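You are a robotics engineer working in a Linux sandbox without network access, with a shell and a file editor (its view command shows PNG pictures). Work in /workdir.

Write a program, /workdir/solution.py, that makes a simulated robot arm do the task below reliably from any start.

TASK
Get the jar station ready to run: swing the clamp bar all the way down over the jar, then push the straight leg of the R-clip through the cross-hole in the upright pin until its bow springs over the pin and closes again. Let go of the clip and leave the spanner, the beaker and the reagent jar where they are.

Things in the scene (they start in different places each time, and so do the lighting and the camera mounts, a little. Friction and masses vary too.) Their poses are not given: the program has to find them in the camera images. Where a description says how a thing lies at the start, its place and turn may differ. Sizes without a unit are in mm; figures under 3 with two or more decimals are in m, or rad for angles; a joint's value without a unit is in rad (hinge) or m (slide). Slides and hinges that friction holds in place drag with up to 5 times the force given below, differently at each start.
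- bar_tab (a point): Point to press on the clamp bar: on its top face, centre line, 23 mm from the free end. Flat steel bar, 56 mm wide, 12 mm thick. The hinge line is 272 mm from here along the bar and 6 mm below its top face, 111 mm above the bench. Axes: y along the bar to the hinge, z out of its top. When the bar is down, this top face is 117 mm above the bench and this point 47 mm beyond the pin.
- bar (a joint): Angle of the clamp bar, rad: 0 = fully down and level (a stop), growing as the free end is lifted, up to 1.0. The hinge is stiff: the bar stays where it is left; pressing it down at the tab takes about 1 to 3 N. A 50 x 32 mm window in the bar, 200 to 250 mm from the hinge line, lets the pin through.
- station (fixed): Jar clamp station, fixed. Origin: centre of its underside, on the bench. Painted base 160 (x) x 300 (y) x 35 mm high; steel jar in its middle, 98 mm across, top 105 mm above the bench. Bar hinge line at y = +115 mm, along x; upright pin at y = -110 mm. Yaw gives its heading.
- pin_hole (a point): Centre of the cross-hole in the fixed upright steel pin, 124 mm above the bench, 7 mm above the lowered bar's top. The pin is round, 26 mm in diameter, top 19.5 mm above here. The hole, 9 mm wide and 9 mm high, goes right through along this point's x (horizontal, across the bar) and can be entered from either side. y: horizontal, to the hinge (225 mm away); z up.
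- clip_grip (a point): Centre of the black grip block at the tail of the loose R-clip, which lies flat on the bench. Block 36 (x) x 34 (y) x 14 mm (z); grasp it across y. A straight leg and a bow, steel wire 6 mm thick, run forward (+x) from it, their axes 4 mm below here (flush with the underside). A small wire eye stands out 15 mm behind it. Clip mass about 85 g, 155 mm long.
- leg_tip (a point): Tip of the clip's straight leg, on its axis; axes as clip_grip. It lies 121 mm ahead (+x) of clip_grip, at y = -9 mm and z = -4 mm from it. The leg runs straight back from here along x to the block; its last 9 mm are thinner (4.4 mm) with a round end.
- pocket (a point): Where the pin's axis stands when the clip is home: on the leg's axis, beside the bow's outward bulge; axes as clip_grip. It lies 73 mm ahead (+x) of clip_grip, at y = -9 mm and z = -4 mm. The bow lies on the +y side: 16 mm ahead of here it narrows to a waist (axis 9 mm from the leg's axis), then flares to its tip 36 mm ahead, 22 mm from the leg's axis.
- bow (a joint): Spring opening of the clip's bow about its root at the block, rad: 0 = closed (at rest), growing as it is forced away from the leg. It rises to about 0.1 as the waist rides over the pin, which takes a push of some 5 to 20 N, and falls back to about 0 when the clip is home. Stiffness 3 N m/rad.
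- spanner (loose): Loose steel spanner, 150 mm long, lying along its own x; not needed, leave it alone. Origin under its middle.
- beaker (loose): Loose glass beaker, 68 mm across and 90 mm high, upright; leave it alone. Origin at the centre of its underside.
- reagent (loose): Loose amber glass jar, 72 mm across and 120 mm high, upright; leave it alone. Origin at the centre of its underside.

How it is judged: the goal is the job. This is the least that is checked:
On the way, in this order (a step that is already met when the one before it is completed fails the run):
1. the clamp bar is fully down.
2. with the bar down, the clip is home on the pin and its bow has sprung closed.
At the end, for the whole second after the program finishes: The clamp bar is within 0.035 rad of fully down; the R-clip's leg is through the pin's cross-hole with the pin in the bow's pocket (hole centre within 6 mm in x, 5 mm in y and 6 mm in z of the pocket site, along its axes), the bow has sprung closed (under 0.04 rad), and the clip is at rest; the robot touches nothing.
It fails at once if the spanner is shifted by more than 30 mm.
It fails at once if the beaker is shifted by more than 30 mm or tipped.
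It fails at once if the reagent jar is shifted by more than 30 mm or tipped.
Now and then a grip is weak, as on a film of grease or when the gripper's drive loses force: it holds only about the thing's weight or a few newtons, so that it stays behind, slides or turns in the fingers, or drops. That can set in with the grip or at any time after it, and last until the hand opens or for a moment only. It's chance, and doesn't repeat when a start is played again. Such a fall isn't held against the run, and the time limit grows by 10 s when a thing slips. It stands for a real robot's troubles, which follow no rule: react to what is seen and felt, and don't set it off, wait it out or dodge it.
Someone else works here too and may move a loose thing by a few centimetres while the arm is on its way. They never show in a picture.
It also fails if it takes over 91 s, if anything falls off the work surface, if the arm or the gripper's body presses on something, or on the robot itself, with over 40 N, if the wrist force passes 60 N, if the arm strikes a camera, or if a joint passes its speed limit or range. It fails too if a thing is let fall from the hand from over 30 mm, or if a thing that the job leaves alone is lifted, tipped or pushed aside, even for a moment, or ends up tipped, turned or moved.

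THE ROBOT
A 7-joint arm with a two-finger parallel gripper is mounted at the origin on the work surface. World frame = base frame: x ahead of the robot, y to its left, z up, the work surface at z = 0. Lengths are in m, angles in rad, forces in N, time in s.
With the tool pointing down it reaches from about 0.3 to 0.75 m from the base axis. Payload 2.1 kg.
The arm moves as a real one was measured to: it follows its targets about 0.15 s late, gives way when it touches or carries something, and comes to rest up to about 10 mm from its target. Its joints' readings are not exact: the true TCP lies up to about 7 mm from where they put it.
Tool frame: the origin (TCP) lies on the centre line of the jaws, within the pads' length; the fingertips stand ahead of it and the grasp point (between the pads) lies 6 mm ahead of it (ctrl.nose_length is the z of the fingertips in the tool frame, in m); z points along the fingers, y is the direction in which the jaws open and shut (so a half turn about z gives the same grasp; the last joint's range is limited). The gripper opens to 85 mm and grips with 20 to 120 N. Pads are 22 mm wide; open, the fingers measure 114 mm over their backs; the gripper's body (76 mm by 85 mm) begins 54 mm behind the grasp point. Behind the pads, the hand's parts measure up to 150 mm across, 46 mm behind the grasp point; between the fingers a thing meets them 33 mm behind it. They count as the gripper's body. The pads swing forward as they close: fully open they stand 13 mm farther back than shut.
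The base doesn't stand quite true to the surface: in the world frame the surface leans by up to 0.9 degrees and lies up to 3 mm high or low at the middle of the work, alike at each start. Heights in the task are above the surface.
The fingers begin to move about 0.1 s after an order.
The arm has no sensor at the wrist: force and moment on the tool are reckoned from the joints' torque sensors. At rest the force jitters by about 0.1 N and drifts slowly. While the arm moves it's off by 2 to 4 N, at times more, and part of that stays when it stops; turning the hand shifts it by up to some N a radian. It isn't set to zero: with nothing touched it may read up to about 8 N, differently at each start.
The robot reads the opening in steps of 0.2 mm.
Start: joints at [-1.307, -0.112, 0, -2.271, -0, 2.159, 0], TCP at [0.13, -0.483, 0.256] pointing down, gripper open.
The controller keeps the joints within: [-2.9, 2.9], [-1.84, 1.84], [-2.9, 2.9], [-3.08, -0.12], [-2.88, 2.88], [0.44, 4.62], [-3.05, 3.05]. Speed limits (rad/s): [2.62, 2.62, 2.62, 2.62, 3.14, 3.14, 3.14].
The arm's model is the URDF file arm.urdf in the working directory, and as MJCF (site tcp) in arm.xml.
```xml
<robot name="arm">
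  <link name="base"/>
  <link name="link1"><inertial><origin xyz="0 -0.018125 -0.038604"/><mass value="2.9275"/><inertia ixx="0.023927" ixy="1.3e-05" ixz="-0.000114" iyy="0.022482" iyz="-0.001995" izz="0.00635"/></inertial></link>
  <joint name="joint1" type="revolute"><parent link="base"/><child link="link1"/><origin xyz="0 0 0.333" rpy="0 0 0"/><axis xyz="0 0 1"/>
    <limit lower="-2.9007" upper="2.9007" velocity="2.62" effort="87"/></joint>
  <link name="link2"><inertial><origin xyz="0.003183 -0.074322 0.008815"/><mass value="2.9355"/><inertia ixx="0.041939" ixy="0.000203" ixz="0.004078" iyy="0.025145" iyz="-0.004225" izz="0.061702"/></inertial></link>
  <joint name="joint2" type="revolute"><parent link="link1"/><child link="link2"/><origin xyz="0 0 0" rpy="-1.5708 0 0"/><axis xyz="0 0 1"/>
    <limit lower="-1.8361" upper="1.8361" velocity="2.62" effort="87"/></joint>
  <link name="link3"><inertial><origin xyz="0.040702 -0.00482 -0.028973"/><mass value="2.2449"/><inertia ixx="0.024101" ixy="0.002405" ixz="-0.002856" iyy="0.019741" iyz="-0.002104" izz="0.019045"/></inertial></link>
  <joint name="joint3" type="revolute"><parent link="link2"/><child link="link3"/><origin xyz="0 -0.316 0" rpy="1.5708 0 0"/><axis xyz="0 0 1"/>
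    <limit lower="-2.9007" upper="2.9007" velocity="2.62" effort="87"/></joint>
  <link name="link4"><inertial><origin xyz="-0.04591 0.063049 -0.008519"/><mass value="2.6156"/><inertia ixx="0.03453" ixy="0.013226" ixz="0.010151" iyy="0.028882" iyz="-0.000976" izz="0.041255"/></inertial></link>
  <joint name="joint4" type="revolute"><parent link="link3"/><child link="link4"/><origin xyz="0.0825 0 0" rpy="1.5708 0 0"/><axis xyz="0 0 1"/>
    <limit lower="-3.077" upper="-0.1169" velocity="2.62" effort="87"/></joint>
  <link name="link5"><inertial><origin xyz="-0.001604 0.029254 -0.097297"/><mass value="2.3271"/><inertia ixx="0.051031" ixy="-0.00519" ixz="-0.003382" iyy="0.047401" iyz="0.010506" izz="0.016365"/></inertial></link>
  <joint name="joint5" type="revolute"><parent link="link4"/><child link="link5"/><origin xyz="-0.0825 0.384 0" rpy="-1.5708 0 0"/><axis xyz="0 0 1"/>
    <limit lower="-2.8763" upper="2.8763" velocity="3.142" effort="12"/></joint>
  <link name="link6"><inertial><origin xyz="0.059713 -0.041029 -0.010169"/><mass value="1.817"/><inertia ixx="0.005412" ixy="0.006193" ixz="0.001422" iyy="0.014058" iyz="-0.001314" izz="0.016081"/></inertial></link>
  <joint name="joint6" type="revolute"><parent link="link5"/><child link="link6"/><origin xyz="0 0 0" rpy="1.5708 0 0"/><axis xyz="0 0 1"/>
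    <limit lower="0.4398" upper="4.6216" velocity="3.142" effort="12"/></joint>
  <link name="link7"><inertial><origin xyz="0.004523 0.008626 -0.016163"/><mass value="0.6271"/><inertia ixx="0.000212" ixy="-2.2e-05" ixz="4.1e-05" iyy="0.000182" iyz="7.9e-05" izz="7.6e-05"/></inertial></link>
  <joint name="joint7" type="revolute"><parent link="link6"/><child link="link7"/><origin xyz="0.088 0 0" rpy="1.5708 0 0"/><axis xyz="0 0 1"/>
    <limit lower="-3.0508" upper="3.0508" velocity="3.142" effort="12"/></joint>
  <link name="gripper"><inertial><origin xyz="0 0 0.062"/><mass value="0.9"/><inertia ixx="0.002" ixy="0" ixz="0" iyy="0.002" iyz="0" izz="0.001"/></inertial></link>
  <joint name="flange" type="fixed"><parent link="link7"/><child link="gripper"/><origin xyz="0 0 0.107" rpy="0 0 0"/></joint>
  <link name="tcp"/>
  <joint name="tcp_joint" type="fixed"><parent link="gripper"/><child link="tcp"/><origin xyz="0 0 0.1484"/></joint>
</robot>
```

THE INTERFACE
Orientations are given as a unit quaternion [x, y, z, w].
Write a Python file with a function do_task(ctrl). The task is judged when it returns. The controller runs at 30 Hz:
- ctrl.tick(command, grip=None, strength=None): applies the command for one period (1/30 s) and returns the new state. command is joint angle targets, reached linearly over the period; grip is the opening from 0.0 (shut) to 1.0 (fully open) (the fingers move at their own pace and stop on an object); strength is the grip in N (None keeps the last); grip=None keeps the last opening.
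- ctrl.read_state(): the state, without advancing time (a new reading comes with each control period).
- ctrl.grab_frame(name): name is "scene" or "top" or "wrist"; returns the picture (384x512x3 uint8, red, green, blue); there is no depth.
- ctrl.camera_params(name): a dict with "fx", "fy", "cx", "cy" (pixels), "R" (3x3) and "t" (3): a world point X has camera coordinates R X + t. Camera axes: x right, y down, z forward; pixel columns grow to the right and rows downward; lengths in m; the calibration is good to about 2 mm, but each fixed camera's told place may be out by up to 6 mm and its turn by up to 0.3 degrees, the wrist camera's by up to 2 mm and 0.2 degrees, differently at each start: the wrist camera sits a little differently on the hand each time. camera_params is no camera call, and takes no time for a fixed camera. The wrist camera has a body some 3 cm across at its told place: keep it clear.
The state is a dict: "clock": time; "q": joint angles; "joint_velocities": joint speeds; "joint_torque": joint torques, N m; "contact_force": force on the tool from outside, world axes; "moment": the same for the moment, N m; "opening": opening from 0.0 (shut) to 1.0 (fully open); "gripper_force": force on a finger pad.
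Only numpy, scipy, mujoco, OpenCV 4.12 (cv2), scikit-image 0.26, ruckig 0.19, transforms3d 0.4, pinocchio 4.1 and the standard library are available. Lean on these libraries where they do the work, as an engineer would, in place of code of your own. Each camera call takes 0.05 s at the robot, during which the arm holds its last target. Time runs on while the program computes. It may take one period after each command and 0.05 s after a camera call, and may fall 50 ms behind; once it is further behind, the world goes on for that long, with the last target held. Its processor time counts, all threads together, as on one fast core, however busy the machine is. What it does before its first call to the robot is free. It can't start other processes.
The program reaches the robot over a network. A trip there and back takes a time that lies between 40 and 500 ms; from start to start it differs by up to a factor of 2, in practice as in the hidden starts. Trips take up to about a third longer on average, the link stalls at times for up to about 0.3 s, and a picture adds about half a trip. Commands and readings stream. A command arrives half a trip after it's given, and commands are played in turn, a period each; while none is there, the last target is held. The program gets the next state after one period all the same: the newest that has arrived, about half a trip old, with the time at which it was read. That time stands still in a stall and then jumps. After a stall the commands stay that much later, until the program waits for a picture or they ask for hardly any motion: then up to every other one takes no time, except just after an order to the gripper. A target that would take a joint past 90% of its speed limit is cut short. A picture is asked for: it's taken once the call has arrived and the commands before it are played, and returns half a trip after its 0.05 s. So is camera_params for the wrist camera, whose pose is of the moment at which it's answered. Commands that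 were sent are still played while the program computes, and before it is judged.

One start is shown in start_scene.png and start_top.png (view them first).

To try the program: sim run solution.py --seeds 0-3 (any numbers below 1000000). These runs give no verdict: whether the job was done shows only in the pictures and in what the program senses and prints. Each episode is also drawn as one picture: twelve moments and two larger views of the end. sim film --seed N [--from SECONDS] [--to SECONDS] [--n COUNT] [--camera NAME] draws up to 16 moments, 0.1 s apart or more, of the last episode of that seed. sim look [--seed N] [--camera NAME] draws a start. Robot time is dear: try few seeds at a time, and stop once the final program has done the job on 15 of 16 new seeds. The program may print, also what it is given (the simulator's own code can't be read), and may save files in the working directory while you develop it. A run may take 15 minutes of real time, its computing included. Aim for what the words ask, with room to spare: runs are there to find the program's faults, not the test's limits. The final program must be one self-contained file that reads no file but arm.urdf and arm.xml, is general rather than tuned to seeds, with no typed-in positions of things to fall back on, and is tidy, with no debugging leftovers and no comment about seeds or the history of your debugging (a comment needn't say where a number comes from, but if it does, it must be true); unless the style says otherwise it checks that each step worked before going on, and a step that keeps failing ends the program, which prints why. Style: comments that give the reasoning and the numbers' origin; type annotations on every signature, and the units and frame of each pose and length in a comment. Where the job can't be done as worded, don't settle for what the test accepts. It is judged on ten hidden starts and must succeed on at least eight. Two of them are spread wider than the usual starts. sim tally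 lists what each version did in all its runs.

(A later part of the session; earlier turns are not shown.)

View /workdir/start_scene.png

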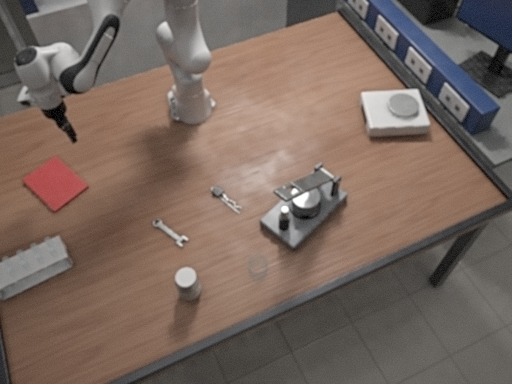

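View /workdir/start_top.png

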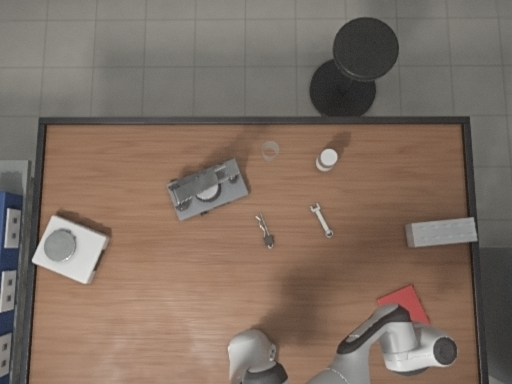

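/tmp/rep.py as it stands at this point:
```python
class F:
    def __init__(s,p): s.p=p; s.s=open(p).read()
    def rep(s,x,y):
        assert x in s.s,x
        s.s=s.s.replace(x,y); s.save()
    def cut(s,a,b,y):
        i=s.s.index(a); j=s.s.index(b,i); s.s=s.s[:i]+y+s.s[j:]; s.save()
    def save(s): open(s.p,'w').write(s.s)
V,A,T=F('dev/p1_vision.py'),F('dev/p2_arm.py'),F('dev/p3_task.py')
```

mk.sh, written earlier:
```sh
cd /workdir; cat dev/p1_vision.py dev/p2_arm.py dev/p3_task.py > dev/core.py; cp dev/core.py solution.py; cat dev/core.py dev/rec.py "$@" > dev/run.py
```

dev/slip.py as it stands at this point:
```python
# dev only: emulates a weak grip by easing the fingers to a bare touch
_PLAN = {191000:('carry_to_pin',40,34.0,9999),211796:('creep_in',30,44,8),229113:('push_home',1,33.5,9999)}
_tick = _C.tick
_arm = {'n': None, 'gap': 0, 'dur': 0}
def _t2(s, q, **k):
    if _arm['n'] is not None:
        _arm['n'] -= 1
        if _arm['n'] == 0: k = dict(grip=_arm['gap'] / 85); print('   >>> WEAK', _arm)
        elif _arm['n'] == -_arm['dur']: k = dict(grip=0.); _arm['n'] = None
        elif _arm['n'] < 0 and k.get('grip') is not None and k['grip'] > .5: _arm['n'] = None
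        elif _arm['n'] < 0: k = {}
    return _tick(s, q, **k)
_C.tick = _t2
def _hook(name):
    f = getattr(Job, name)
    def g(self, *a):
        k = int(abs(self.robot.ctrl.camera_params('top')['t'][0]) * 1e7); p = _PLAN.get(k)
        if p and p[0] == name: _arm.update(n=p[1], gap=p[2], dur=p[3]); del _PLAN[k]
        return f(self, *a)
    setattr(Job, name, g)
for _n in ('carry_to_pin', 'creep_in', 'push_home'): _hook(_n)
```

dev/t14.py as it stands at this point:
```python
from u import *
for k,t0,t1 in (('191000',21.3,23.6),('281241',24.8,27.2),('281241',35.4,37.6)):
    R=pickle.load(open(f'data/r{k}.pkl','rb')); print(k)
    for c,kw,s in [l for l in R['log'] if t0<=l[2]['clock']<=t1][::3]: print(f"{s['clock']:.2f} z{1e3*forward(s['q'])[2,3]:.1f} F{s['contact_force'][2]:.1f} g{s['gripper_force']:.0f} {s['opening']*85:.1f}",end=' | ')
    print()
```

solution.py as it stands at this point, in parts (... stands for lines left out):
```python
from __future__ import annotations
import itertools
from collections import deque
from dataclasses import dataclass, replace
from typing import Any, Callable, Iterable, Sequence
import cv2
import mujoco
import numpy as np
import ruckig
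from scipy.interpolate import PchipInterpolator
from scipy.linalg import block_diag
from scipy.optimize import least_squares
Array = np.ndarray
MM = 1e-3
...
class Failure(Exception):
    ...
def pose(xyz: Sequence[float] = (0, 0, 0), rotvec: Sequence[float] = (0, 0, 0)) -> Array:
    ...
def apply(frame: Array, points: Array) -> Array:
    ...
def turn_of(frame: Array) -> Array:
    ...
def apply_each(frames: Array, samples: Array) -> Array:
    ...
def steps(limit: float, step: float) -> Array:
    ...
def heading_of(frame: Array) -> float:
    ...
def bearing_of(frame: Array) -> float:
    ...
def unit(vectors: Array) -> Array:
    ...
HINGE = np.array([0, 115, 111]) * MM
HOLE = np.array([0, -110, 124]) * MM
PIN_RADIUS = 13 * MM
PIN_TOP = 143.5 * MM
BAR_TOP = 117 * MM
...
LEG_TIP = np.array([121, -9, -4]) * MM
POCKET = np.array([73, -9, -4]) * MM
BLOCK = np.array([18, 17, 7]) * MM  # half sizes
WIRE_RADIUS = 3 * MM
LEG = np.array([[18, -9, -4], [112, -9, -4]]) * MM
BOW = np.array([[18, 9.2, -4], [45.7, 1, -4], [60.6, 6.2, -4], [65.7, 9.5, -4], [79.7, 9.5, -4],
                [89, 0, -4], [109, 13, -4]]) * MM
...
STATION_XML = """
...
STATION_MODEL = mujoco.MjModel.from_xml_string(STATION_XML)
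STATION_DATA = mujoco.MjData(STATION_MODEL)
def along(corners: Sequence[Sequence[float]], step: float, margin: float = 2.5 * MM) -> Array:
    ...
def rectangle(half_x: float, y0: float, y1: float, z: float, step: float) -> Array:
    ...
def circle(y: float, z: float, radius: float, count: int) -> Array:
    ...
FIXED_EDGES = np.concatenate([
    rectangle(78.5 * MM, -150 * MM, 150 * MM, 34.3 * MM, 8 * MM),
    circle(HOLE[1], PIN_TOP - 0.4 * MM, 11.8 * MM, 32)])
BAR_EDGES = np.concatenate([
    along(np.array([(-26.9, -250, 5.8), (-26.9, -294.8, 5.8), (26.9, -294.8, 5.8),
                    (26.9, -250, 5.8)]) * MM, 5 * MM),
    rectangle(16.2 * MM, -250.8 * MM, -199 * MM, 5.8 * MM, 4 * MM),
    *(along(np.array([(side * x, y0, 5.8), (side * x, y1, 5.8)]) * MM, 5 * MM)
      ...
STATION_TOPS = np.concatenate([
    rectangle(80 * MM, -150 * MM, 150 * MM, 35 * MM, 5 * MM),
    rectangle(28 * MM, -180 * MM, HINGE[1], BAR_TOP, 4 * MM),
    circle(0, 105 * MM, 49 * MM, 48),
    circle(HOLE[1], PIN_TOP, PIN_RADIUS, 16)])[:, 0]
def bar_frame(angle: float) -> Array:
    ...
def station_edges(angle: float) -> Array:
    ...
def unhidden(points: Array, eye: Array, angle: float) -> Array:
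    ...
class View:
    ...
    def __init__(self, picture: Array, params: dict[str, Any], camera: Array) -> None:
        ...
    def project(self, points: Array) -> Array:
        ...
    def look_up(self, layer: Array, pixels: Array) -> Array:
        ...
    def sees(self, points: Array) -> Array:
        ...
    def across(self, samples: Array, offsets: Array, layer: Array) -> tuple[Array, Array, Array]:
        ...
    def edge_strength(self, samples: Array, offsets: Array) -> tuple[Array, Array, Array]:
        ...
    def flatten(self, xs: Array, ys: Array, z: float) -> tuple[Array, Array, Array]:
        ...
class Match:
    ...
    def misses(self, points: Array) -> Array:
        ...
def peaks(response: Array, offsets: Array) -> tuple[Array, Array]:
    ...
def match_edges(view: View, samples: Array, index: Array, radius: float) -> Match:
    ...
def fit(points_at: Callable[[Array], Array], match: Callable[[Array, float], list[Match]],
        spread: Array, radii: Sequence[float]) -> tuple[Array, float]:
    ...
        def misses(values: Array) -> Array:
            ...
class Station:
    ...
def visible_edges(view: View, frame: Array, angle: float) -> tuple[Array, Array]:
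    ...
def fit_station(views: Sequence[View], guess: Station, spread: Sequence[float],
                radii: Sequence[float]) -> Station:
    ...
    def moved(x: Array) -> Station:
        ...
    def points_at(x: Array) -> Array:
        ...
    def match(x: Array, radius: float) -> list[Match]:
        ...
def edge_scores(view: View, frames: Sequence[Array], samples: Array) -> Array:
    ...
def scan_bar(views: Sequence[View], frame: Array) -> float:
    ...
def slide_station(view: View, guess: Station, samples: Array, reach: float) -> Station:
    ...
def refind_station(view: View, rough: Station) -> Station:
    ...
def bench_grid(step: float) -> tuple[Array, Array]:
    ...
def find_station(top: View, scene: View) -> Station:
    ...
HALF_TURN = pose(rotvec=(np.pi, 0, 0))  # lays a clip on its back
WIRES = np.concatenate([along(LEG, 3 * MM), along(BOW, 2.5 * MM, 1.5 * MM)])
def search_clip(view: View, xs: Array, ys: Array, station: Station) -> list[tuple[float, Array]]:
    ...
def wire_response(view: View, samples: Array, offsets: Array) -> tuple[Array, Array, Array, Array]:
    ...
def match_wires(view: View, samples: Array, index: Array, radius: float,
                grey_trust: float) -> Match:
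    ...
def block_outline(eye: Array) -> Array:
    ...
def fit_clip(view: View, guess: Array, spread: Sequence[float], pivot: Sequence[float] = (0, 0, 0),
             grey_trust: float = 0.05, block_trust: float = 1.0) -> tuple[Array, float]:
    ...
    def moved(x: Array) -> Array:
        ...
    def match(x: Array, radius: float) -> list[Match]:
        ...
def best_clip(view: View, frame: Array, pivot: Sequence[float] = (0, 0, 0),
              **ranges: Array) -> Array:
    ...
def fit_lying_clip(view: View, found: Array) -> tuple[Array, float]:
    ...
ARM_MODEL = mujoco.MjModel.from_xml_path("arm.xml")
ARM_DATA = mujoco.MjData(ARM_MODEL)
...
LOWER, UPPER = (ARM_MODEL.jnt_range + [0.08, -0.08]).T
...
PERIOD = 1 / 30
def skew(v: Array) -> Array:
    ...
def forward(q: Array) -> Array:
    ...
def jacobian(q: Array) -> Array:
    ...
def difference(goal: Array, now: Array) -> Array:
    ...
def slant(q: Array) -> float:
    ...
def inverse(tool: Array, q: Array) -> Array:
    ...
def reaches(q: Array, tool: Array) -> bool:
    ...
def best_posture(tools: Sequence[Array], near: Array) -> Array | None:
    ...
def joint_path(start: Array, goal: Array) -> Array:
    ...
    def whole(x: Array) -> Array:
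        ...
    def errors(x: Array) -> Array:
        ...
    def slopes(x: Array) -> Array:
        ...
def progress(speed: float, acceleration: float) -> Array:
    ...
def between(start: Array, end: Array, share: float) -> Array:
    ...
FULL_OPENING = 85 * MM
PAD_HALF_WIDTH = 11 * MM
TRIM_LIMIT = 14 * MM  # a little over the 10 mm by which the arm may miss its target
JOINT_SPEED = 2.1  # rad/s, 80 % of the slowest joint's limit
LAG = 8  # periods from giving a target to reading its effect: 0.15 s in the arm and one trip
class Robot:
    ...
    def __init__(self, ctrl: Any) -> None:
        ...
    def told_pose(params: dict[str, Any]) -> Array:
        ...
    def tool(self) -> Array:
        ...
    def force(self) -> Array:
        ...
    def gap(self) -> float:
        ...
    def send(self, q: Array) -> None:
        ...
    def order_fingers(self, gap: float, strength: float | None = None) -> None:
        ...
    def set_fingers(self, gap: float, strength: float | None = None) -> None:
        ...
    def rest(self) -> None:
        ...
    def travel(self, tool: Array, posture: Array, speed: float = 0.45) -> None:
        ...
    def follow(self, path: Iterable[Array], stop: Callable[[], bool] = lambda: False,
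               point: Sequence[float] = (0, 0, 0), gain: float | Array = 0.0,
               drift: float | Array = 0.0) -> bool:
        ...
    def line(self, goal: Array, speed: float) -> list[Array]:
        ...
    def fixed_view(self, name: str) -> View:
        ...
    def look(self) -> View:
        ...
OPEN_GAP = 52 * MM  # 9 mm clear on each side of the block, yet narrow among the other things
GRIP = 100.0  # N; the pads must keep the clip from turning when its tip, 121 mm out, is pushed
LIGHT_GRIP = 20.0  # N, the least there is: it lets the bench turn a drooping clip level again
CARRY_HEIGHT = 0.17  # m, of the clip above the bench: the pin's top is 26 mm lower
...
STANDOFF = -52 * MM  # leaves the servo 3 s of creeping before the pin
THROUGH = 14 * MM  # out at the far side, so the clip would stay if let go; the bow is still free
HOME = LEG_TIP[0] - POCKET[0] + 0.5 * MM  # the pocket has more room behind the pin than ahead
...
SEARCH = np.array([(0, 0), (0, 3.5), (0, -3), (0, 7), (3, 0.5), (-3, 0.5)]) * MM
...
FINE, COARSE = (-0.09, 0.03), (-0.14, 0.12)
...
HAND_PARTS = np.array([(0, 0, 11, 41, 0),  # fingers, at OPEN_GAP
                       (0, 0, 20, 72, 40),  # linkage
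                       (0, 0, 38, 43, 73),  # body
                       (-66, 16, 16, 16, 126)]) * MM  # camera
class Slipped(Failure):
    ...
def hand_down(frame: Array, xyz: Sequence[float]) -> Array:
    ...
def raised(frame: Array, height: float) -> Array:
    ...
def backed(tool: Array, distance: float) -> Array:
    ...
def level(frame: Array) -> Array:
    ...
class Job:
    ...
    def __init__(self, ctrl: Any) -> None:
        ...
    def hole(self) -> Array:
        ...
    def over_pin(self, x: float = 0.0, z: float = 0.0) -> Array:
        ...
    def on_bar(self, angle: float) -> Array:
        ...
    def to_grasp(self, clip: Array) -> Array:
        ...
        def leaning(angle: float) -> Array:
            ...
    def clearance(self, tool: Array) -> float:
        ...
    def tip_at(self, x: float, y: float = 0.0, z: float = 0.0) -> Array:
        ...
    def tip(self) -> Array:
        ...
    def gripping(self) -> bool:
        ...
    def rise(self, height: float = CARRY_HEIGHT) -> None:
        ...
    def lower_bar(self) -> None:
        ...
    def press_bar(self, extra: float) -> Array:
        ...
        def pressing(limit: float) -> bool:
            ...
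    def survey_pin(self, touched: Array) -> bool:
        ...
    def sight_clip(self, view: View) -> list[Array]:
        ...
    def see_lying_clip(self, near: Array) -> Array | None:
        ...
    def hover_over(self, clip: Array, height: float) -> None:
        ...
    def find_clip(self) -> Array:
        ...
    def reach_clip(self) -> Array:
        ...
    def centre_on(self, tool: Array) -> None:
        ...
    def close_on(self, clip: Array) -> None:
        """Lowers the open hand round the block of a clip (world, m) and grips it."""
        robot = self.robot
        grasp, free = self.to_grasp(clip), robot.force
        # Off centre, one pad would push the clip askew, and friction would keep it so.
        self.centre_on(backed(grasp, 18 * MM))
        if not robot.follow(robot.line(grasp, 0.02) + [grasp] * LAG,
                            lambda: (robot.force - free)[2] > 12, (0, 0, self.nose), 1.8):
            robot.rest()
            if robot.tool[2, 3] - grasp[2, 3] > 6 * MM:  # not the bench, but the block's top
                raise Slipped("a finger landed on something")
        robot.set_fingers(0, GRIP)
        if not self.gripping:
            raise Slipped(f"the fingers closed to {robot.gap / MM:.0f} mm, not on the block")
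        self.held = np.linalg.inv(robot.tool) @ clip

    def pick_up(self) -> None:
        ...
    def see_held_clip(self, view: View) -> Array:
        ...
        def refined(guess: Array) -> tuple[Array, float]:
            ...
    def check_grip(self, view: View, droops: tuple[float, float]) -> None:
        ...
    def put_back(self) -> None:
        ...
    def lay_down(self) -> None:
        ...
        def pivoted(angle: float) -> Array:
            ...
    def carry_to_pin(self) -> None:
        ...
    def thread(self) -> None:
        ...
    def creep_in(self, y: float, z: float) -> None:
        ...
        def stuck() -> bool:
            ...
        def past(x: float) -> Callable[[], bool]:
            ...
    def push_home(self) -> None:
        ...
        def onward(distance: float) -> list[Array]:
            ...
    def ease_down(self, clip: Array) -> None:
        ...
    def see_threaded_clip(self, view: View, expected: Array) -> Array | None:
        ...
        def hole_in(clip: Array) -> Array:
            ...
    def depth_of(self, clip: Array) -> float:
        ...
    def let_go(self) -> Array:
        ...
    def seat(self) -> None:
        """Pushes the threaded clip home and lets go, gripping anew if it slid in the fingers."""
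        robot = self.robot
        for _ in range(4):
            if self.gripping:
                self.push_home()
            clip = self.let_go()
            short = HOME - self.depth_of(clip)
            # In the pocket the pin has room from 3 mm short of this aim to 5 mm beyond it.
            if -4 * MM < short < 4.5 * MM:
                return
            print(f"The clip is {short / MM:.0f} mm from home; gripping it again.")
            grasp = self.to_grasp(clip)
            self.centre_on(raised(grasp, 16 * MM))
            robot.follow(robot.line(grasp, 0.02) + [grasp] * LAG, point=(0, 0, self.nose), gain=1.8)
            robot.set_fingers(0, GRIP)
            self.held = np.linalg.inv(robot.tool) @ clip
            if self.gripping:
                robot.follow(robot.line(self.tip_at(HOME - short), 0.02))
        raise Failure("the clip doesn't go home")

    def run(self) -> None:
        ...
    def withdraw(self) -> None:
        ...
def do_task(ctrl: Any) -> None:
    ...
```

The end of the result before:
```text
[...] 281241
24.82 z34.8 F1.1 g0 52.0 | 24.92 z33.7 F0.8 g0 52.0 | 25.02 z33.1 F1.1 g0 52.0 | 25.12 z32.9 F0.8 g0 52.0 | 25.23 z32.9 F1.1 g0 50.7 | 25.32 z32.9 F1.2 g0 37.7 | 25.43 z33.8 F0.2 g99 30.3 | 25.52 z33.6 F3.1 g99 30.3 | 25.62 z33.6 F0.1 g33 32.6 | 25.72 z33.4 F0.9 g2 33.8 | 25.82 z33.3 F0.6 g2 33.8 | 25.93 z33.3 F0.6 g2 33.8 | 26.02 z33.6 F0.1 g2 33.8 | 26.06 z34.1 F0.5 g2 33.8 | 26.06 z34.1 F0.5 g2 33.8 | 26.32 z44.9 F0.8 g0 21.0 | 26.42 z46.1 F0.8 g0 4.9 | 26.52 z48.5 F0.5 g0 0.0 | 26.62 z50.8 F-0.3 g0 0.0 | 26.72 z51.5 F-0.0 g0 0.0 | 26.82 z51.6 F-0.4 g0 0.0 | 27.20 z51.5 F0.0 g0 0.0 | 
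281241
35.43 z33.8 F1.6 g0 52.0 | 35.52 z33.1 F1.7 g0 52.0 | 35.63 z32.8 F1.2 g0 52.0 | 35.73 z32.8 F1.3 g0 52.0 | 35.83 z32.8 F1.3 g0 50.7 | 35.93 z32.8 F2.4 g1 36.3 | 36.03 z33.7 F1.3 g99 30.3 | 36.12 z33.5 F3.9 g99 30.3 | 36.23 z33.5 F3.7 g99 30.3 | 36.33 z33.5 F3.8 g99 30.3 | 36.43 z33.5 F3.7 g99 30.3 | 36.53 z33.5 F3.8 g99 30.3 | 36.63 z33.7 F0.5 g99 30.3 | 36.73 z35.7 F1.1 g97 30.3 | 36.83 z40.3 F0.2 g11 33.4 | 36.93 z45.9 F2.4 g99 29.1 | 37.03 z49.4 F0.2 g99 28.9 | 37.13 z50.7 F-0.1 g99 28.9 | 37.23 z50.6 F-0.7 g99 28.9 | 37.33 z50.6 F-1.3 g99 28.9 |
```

```bash
cd /workdir && cat > /tmp/e.py <<'E'
from rep import *
T.rep('''        robot.set_fingers(0, GRIP)
        if not self.gripping:
            raise Slipped(f"the fingers closed to {robot.gap / MM:.0f} mm, not on the block")
        self.held = np.linalg.inv(robot.tool) @ clip
''','''        self.grip(clip)
        if not self.gripping:
            raise Slipped(f"the fingers closed to {robot.gap / MM:.0f} mm, not on the block")

    def grip(self, clip: Array) -> None:
        """Closes the fingers on a clip (world, m), and again if the pads feel too little force."""
        robot = self.robot
        robot.set_fingers(0, GRIP)
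        for _ in range(2):
            if self.gripping and robot.state["gripper_force"] < GRIP / 2:
                print("The grip is weak; gripping again.")
                robot.set_fingers(OPEN_GAP)
                robot.set_fingers(0, GRIP)
        self.held = np.linalg.inv(robot.tool) @ clip
''')
T.rep('''            robot.set_fingers(0, GRIP)
            self.held = np.linalg.inv(robot.tool) @ clip
            if self.gripping:''','''            self.grip(clip)
            if self.gripping:''')
S=F('dev/slip.py')
S.cut("_PLAN = {1","\n","_PLAN = {191000:('carry_to_pin',40,34.2,25),229113:('push_home',1,33.82,9999)}")
E
PYTHONPATH=/tmp python /tmp/e.py; sh dev/mk.sh dev/slip.py; sim run dev/run.py --seeds 9,11
```

```text
seed 9: ran (59.33 s, 0.87 s of it while the program computed)
  peaks (forces smoothed over 0.04 s; joint_speed as a share of its limit): {'wrist_N': 16.78, 'joint_speed': 0.68}; upsets: ['clip was moved 22 mm at 15.0 s']
  printed:
      0.0 __init__ (array([0.618, 0.221]), 0.19, np.float64(0.73), 0.84, array([-0.9,  0.5,  1.1, -2.1, -0.6,  2.2, -2.7]))
      refind [0.626 0.216 0.006] [ 0.001 -0.018  0.164] 0.73 0.93
     10.0 press_bar [644.563  53.776 121.262]
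       vis [641.72  105.592 127.783] 0.002 touch-vis 0.5
     13.2 survey_pin (True, array([641.419, 105.801, 127.982]), array([ 0.   , -0.018,  0.165]), 0.85)
      [0.99] 16.3 see_lying_clip (array([ 550.525, -206.769,   13.981]), array([-0.  , -0.  , -2.86]))
      [0.94] 18.6 see_lying_clip (array([ 550.931, -205.904,   12.442]), array([ 0.   , -0.   , -2.857]))
     22.1 close_on [-2.1 -1.1 18.7] [-0. 16.  6.] tip [-123.    -9.4   24.6]
      [0.93]  [0.87] 23.4 see_held_clip [-0.7 -2.  18.7] [-0.  7. 11.] tip [-121.7   -9.6   23.6] gap 31.2 100N tip [-252.9 -302.7  -98.4]
     23.4 pick_up [-0.7 -1.7 18.7] [-0. 16.  7.] tip [-121.7   -9.9   24.6]
       >>> WEAK {'n': 0, 'gap': 34.2, 'dur': 25}
      [0.01]  [0.00] 27.6 see_held_clip [-0.7 -1.7 18.7] [  -6. 1586.    5.] tip [  5.1 -10.8 139.6] gap 0.0 0N tip [-59.2   1.1  -2.6]
    Starting over with the clip: the block has left the fingers.
     28.4 put_back 
      [0.88] 34.5 see_lying_clip (array([ 541.069, -125.197,   13.101]), array([-0.   ,  0.   , -2.166]))
      [0.95] 36.2 see_lying_clip (array([ 541.629, -123.362,   11.641]), array([-0.   , -0.   , -2.167]))
     40.0 close_on [-1.5 -4.  24.9] [11. -9. -5.] tip [-122.5  -13.6   28. ]
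      [0.92]  [0.89] 41.2 see_held_clip [-0.6 -1.8 24.9] [ 11. -22. -16.] tip [-121.5  -12.7   26.4] gap 30.5 99N tip [-220.3 -293.2 -106.6]
     41.2 pick_up [-0.6 -1.5 24.9] [ 11.  -8. -22.] tip [-121.4  -13.1   28. ]
      [0.80]  [0.82] 45.2 see_held_clip [-0.6 -1.3 24.9] [ 11.  -7. -21.] tip [-121.4  -12.8   28.2] gap 30.5 99N tip [-60.3   1.5  -3.4]
      [0.54]  [0.73] 51.5 see_held_clip [-0.3 -1.3 25. ] [  11. -119.   -0.] tip [-120.9  -10.4   14.7] gap 30.5 99N tip [14.7  0.6 -0.3]
      [0.68] 53.9 see_threaded_clip (38.6, array([ 82.4, -12.4,  -4.3]), array([ 0.006, -0.031,  0.036]))
     55.2 push_home [47.251  1.334  0.297]
      [0.71] 56.3 see_threaded_clip (44.8, array([76.2, -8.6, -4.2]), array([-0.003, -0.168,  0.054]))
    The bar is down and the clip is home.
    rec 191000
seed 11: ran (39.84 s, 0.75 s of it while the program computed)
  peaks (forces smoothed over 0.04 s; joint_speed as a share of its limit): {'wrist_N': 14.81, 'joint_speed': 0.57}
  printed:
      0.0 __init__ (array([0.524, 0.325]), -0.09, np.float64(0.52), 0.85, array([ 0.5,  0.1, -0. , -2.4, -0. ,  2.4, -2.6]))
      refind [0.543 0.325 0.005] [-0.001 -0.022 -0.119] 0.51 0.85
      9.8 press_bar [516.519 165.357 119.298]
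       vis [525.813 217.773 126.743] -0.003 touch-vis -0.4
     12.8 survey_pin (True, array([525.602, 218.23 , 126.584]), array([-0.001, -0.022, -0.123]), 0.8)
      [1.00] 15.4 see_lying_clip (array([630.5  ,  31.368,  11.804]), array([ 0.   , -0.   , -1.792]))
      [0.97] 17.2 see_lying_clip (array([630.14 ,  33.103,   9.759]), array([ 0.   , -0.   , -1.791]))
     20.7 close_on [-1.3 -4.2 19.9] [  3.  15. -17.] tip [-122.1  -15.2   25.7]
      [0.95]  [0.94] 22.1 see_held_clip [-0.7 -1.9 20. ] [  3.  -2. -24.] tip [-121.4  -13.8   23.8] gap 31.2 100N tip [ 113.2 -288.1 -106.2]
     22.1 pick_up [-0.7 -1.6 19.9] [  3.  15. -30.] tip [-121.3  -14.3   25.8]
      [0.74]  [0.78] 26.0 see_held_clip [-0.7 -2.1 19.9] [  3. -46.  -8.] tip [-121.7  -12.1   18.4] gap 31.2 100N tip [-58.1  -4.2  -4.8]
      [0.76]  [0.72] 32.3 see_held_clip [-0.4 -1.9 19.9] [  3. -16.  -9.] tip [-121.4  -11.9   22. ] gap 31.2 100N tip [15.3  1.2  0.2]
       >>> WEAK {'n': 0, 'gap': 33.82, 'dur': 9999}
      [0.67] 34.7 see_threaded_clip (37.3, array([ 83.7, -12. ,  -5.4]), array([-0.012, -0.038, -0.019]))
     36.0 push_home [47.795  2.486  2.14 ]
      [0.73] 37.1 see_threaded_clip (46.2, array([ 74.8, -11.7,  -5.4]), array([ 0.035, -0.159,  0.024]))
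    The bar is down and the clip is home.
    rec 229113
seed 9 drawn, picture: /workdir/pics/film_38_9.png
seed 11 drawn, picture: /workdir/pics/film_38_11.png
2 run
```

```bash
cd /workdir && sed -i "s/^for k,t0,t1 in .*/for k,t0,t1 in (('191000',36.3,40.1),('229113',32.2,36)):/; s/ F{s\['contact_force'\]\[2\]:.1f}/ cmd{1e3*forward(c)[2,3]:.1f} F{s['contact_force'].round(0)}/" dev/t14.py; python dev/t14.py | tr '|' '\n'
```

```text
191000
36.32 z75.1 cmd77.2 F[-5.  2. -2.] g0 52.0 
 36.42 z75.1 cmd77.1 F[-5.  2. -1.] g0 52.0 
 36.45 z75.1 cmd75.8 F[-5.  2. -1.] g0 52.0 
 36.45 z75.1 cmd73.1 F[-5.  2. -1.] g0 52.0 
 36.72 z75.5 cmd69.4 F[-5.  3. -2.] g0 52.0 
 36.81 z75.5 cmd65.3 F[-5.  2. -2.] g0 52.0 
 36.91 z75.5 cmd60.8 F[-5.  3. -2.] g0 52.0 
 37.02 z75.2 cmd56.1 F[-5.  3. -1.] g0 52.0 
 37.12 z73.1 cmd51.6 F[-4.  3. -0.] g0 52.0 
 37.22 z68.9 cmd48.3 F[-5.  1. -1.] g0 52.0 
 37.32 z63.6 cmd46.4 F[-4.  3. -0.] g0 52.0 
 37.42 z58.4 cmd45.5 F[-3.  2. -1.] g0 52.0 
 37.52 z53.8 cmd44.4 F[-3.  2. -1.] g0 52.0 
 37.62 z50.2 cmd43.6 F[-2.  2. -2.] g0 52.0 
 37.72 z48.1 cmd43.4 F[-3.  3. -2.] g0 52.0 
 37.82 z47.2 cmd43.6 F[-2.  2. -2.] g0 52.0 
 37.92 z46.9 cmd43.5 F[-2.  2. -2.] g0 52.0 
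 38.02 z46.4 cmd42.8 F[-2.  2. -1.] g0 52.0 
 38.12 z46.0 cmd41.5 F[-2.  2. -1.] g0 52.0 
 38.22 z45.8 cmd40.0 F[-2.  2. -1.] g0 52.0 
 38.32 z45.6 cmd38.3 F[-2.  2. -2.] g0 52.0 
 38.42 z44.9 cmd36.3 F[-3.  2. -1.] g0 52.0 
 38.52 z43.5 cmd34.2 F[-3.  1. -2.] g0 52.0 
 38.62 z41.6 cmd32.0 F[-2.  1. -1.] g0 52.0 
 38.72 z39.6 cmd29.8 F[-3.  1. -2.] g0 52.0 
 38.82 z37.4 cmd27.9 F[-3.  2. -1.] g0 52.0 
 38.91 z35.4 cmd26.7 F[-3.  2. -1.] g0 52.0 
 39.02 z33.0 cmd26.2 F[-2.  3.  0.] g1 52.0 
 39.12 z32.9 cmd26.0 F[-3.  4.  3.] g2 52.0 
 39.22 z32.9 cmd25.7 F[-3.  3.  3.] g2 52.0 
 39.32 z32.9 cmd25.3 F[-3.  4.  4.] g2 52.0 
 39.42 z32.9 cmd25.1 F[-3.  3.  4.] g3 52.0 
 39.52 z32.9 cmd25.1 F[-3.  3.  4.] g3 52.0 
 39.62 z32.9 cmd25.1 F[-4.  4.  8.] g5 51.4 
 39.72 z35.1 cmd25.1 F[-5.  4. 14.] g11 37.7 
 39.82 z36.5 cmd25.1 F[-3.  3.  9.] g99 30.5 
 39.92 z36.5 cmd25.1 F[-4.  2.  8.] g99 30.5 
 40.02 z36.5 cmd25.2 F[-4.  2.  8.] g99 30.5 
 
229113
32.35 z147.9 cmd149.6 F[-1.  2. -2.] g100 31.2 
 32.45 z147.9 cmd149.6 F[-1.  2. -2.] g100 31.2 
 32.55 z147.9 cmd149.6 F[-2.  2. -1.] g17 33.8 
 32.65 z148.2 cmd149.6 F[-1.  2. -1.] g12 34.0 
 32.73 z148.5 cmd149.6 F[-1.  2. -1.] g12 34.0 
 32.84 z148.7 cmd149.7 F[-1.  3. -1.] g12 34.0 
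 32.95 z148.8 cmd149.7 F[-1.  4. -1.] g12 34.0 
 33.05 z148.8 cmd149.7 F[-2.  4. -1.] g12 33.8 
 33.15 z148.8 cmd149.8 F[-3.  4. -1.] g12 33.8 
 33.24 z148.7 cmd149.8 F[-4.  3. -2.] g12 33.8 
 33.34 z148.4 cmd149.8 F[-4.  3. -2.] g12 33.8 
 33.45 z148.2 cmd149.9 F[-4.  3. -2.] g12 34.0 
 33.55 z148.2 cmd149.9 F[-4.  4. -3.] g12 34.0 
 33.64 z148.4 cmd149.9 F[-4.  3. -3.] g12 33.8 
 33.75 z148.5 cmd150.0 F[-4.  3. -3.] g12 33.8 
 33.85 z148.5 cmd150.0 F[-4.  3. -1.] g12 33.8 
 33.95 z148.6 cmd150.0 F[-3.  2. -1.] g12 33.8 
 34.05 z148.7 cmd150.0 F[-3.  2. -1.] g12 33.8 
 34.15 z148.7 cmd150.0 F[-3.  1. -1.] g12 33.8 
 34.24 z148.7 cmd150.0 F[-2.  2. -1.] g12 33.8 
 34.35 z148.6 cmd150.0 F[-3.  3. -2.] g12 33.8 
 34.45 z148.5 cmd150.0 F[-3.  3. -2.] g12 33.8 
 34.84 z148.5 cmd150.0 F[-3.  3. -2.] g12 34.0 
 34.94 z148.5 cmd150.1 F[-3.  3. -2.] g12 33.8 
 35.04 z148.5 cmd150.1 F[-3.  3. -2.] g12 33.8 
 35.14 z148.5 cmd150.1 F[-3.  3. -2.] g12 33.8 
 35.23 z148.6 cmd150.1 F[-4.  3. -2.] g12 33.8 
 35.34 z148.8 cmd150.2 F[-3.  3. -2.] g12 33.8 
 35.44 z149.0 cmd150.2 F[-2.  3. -3.] g11 33.8 
 35.54 z149.0 cmd150.2 F[-3.  4. -2.] g11 33.8 
 35.64 z148.9 cmd150.2 F[-3.  5. -3.] g11 33.8 
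 35.74 z148.9 cmd150.2 F[-3.  4. -3.] g11 33.8 
 35.84 z148.9 cmd150.2 F[-3.  4. -3.] g11 33.8 
 35.94 z148.8 cmd150.2 F[-3.  4. -3.] g11 33.8
```

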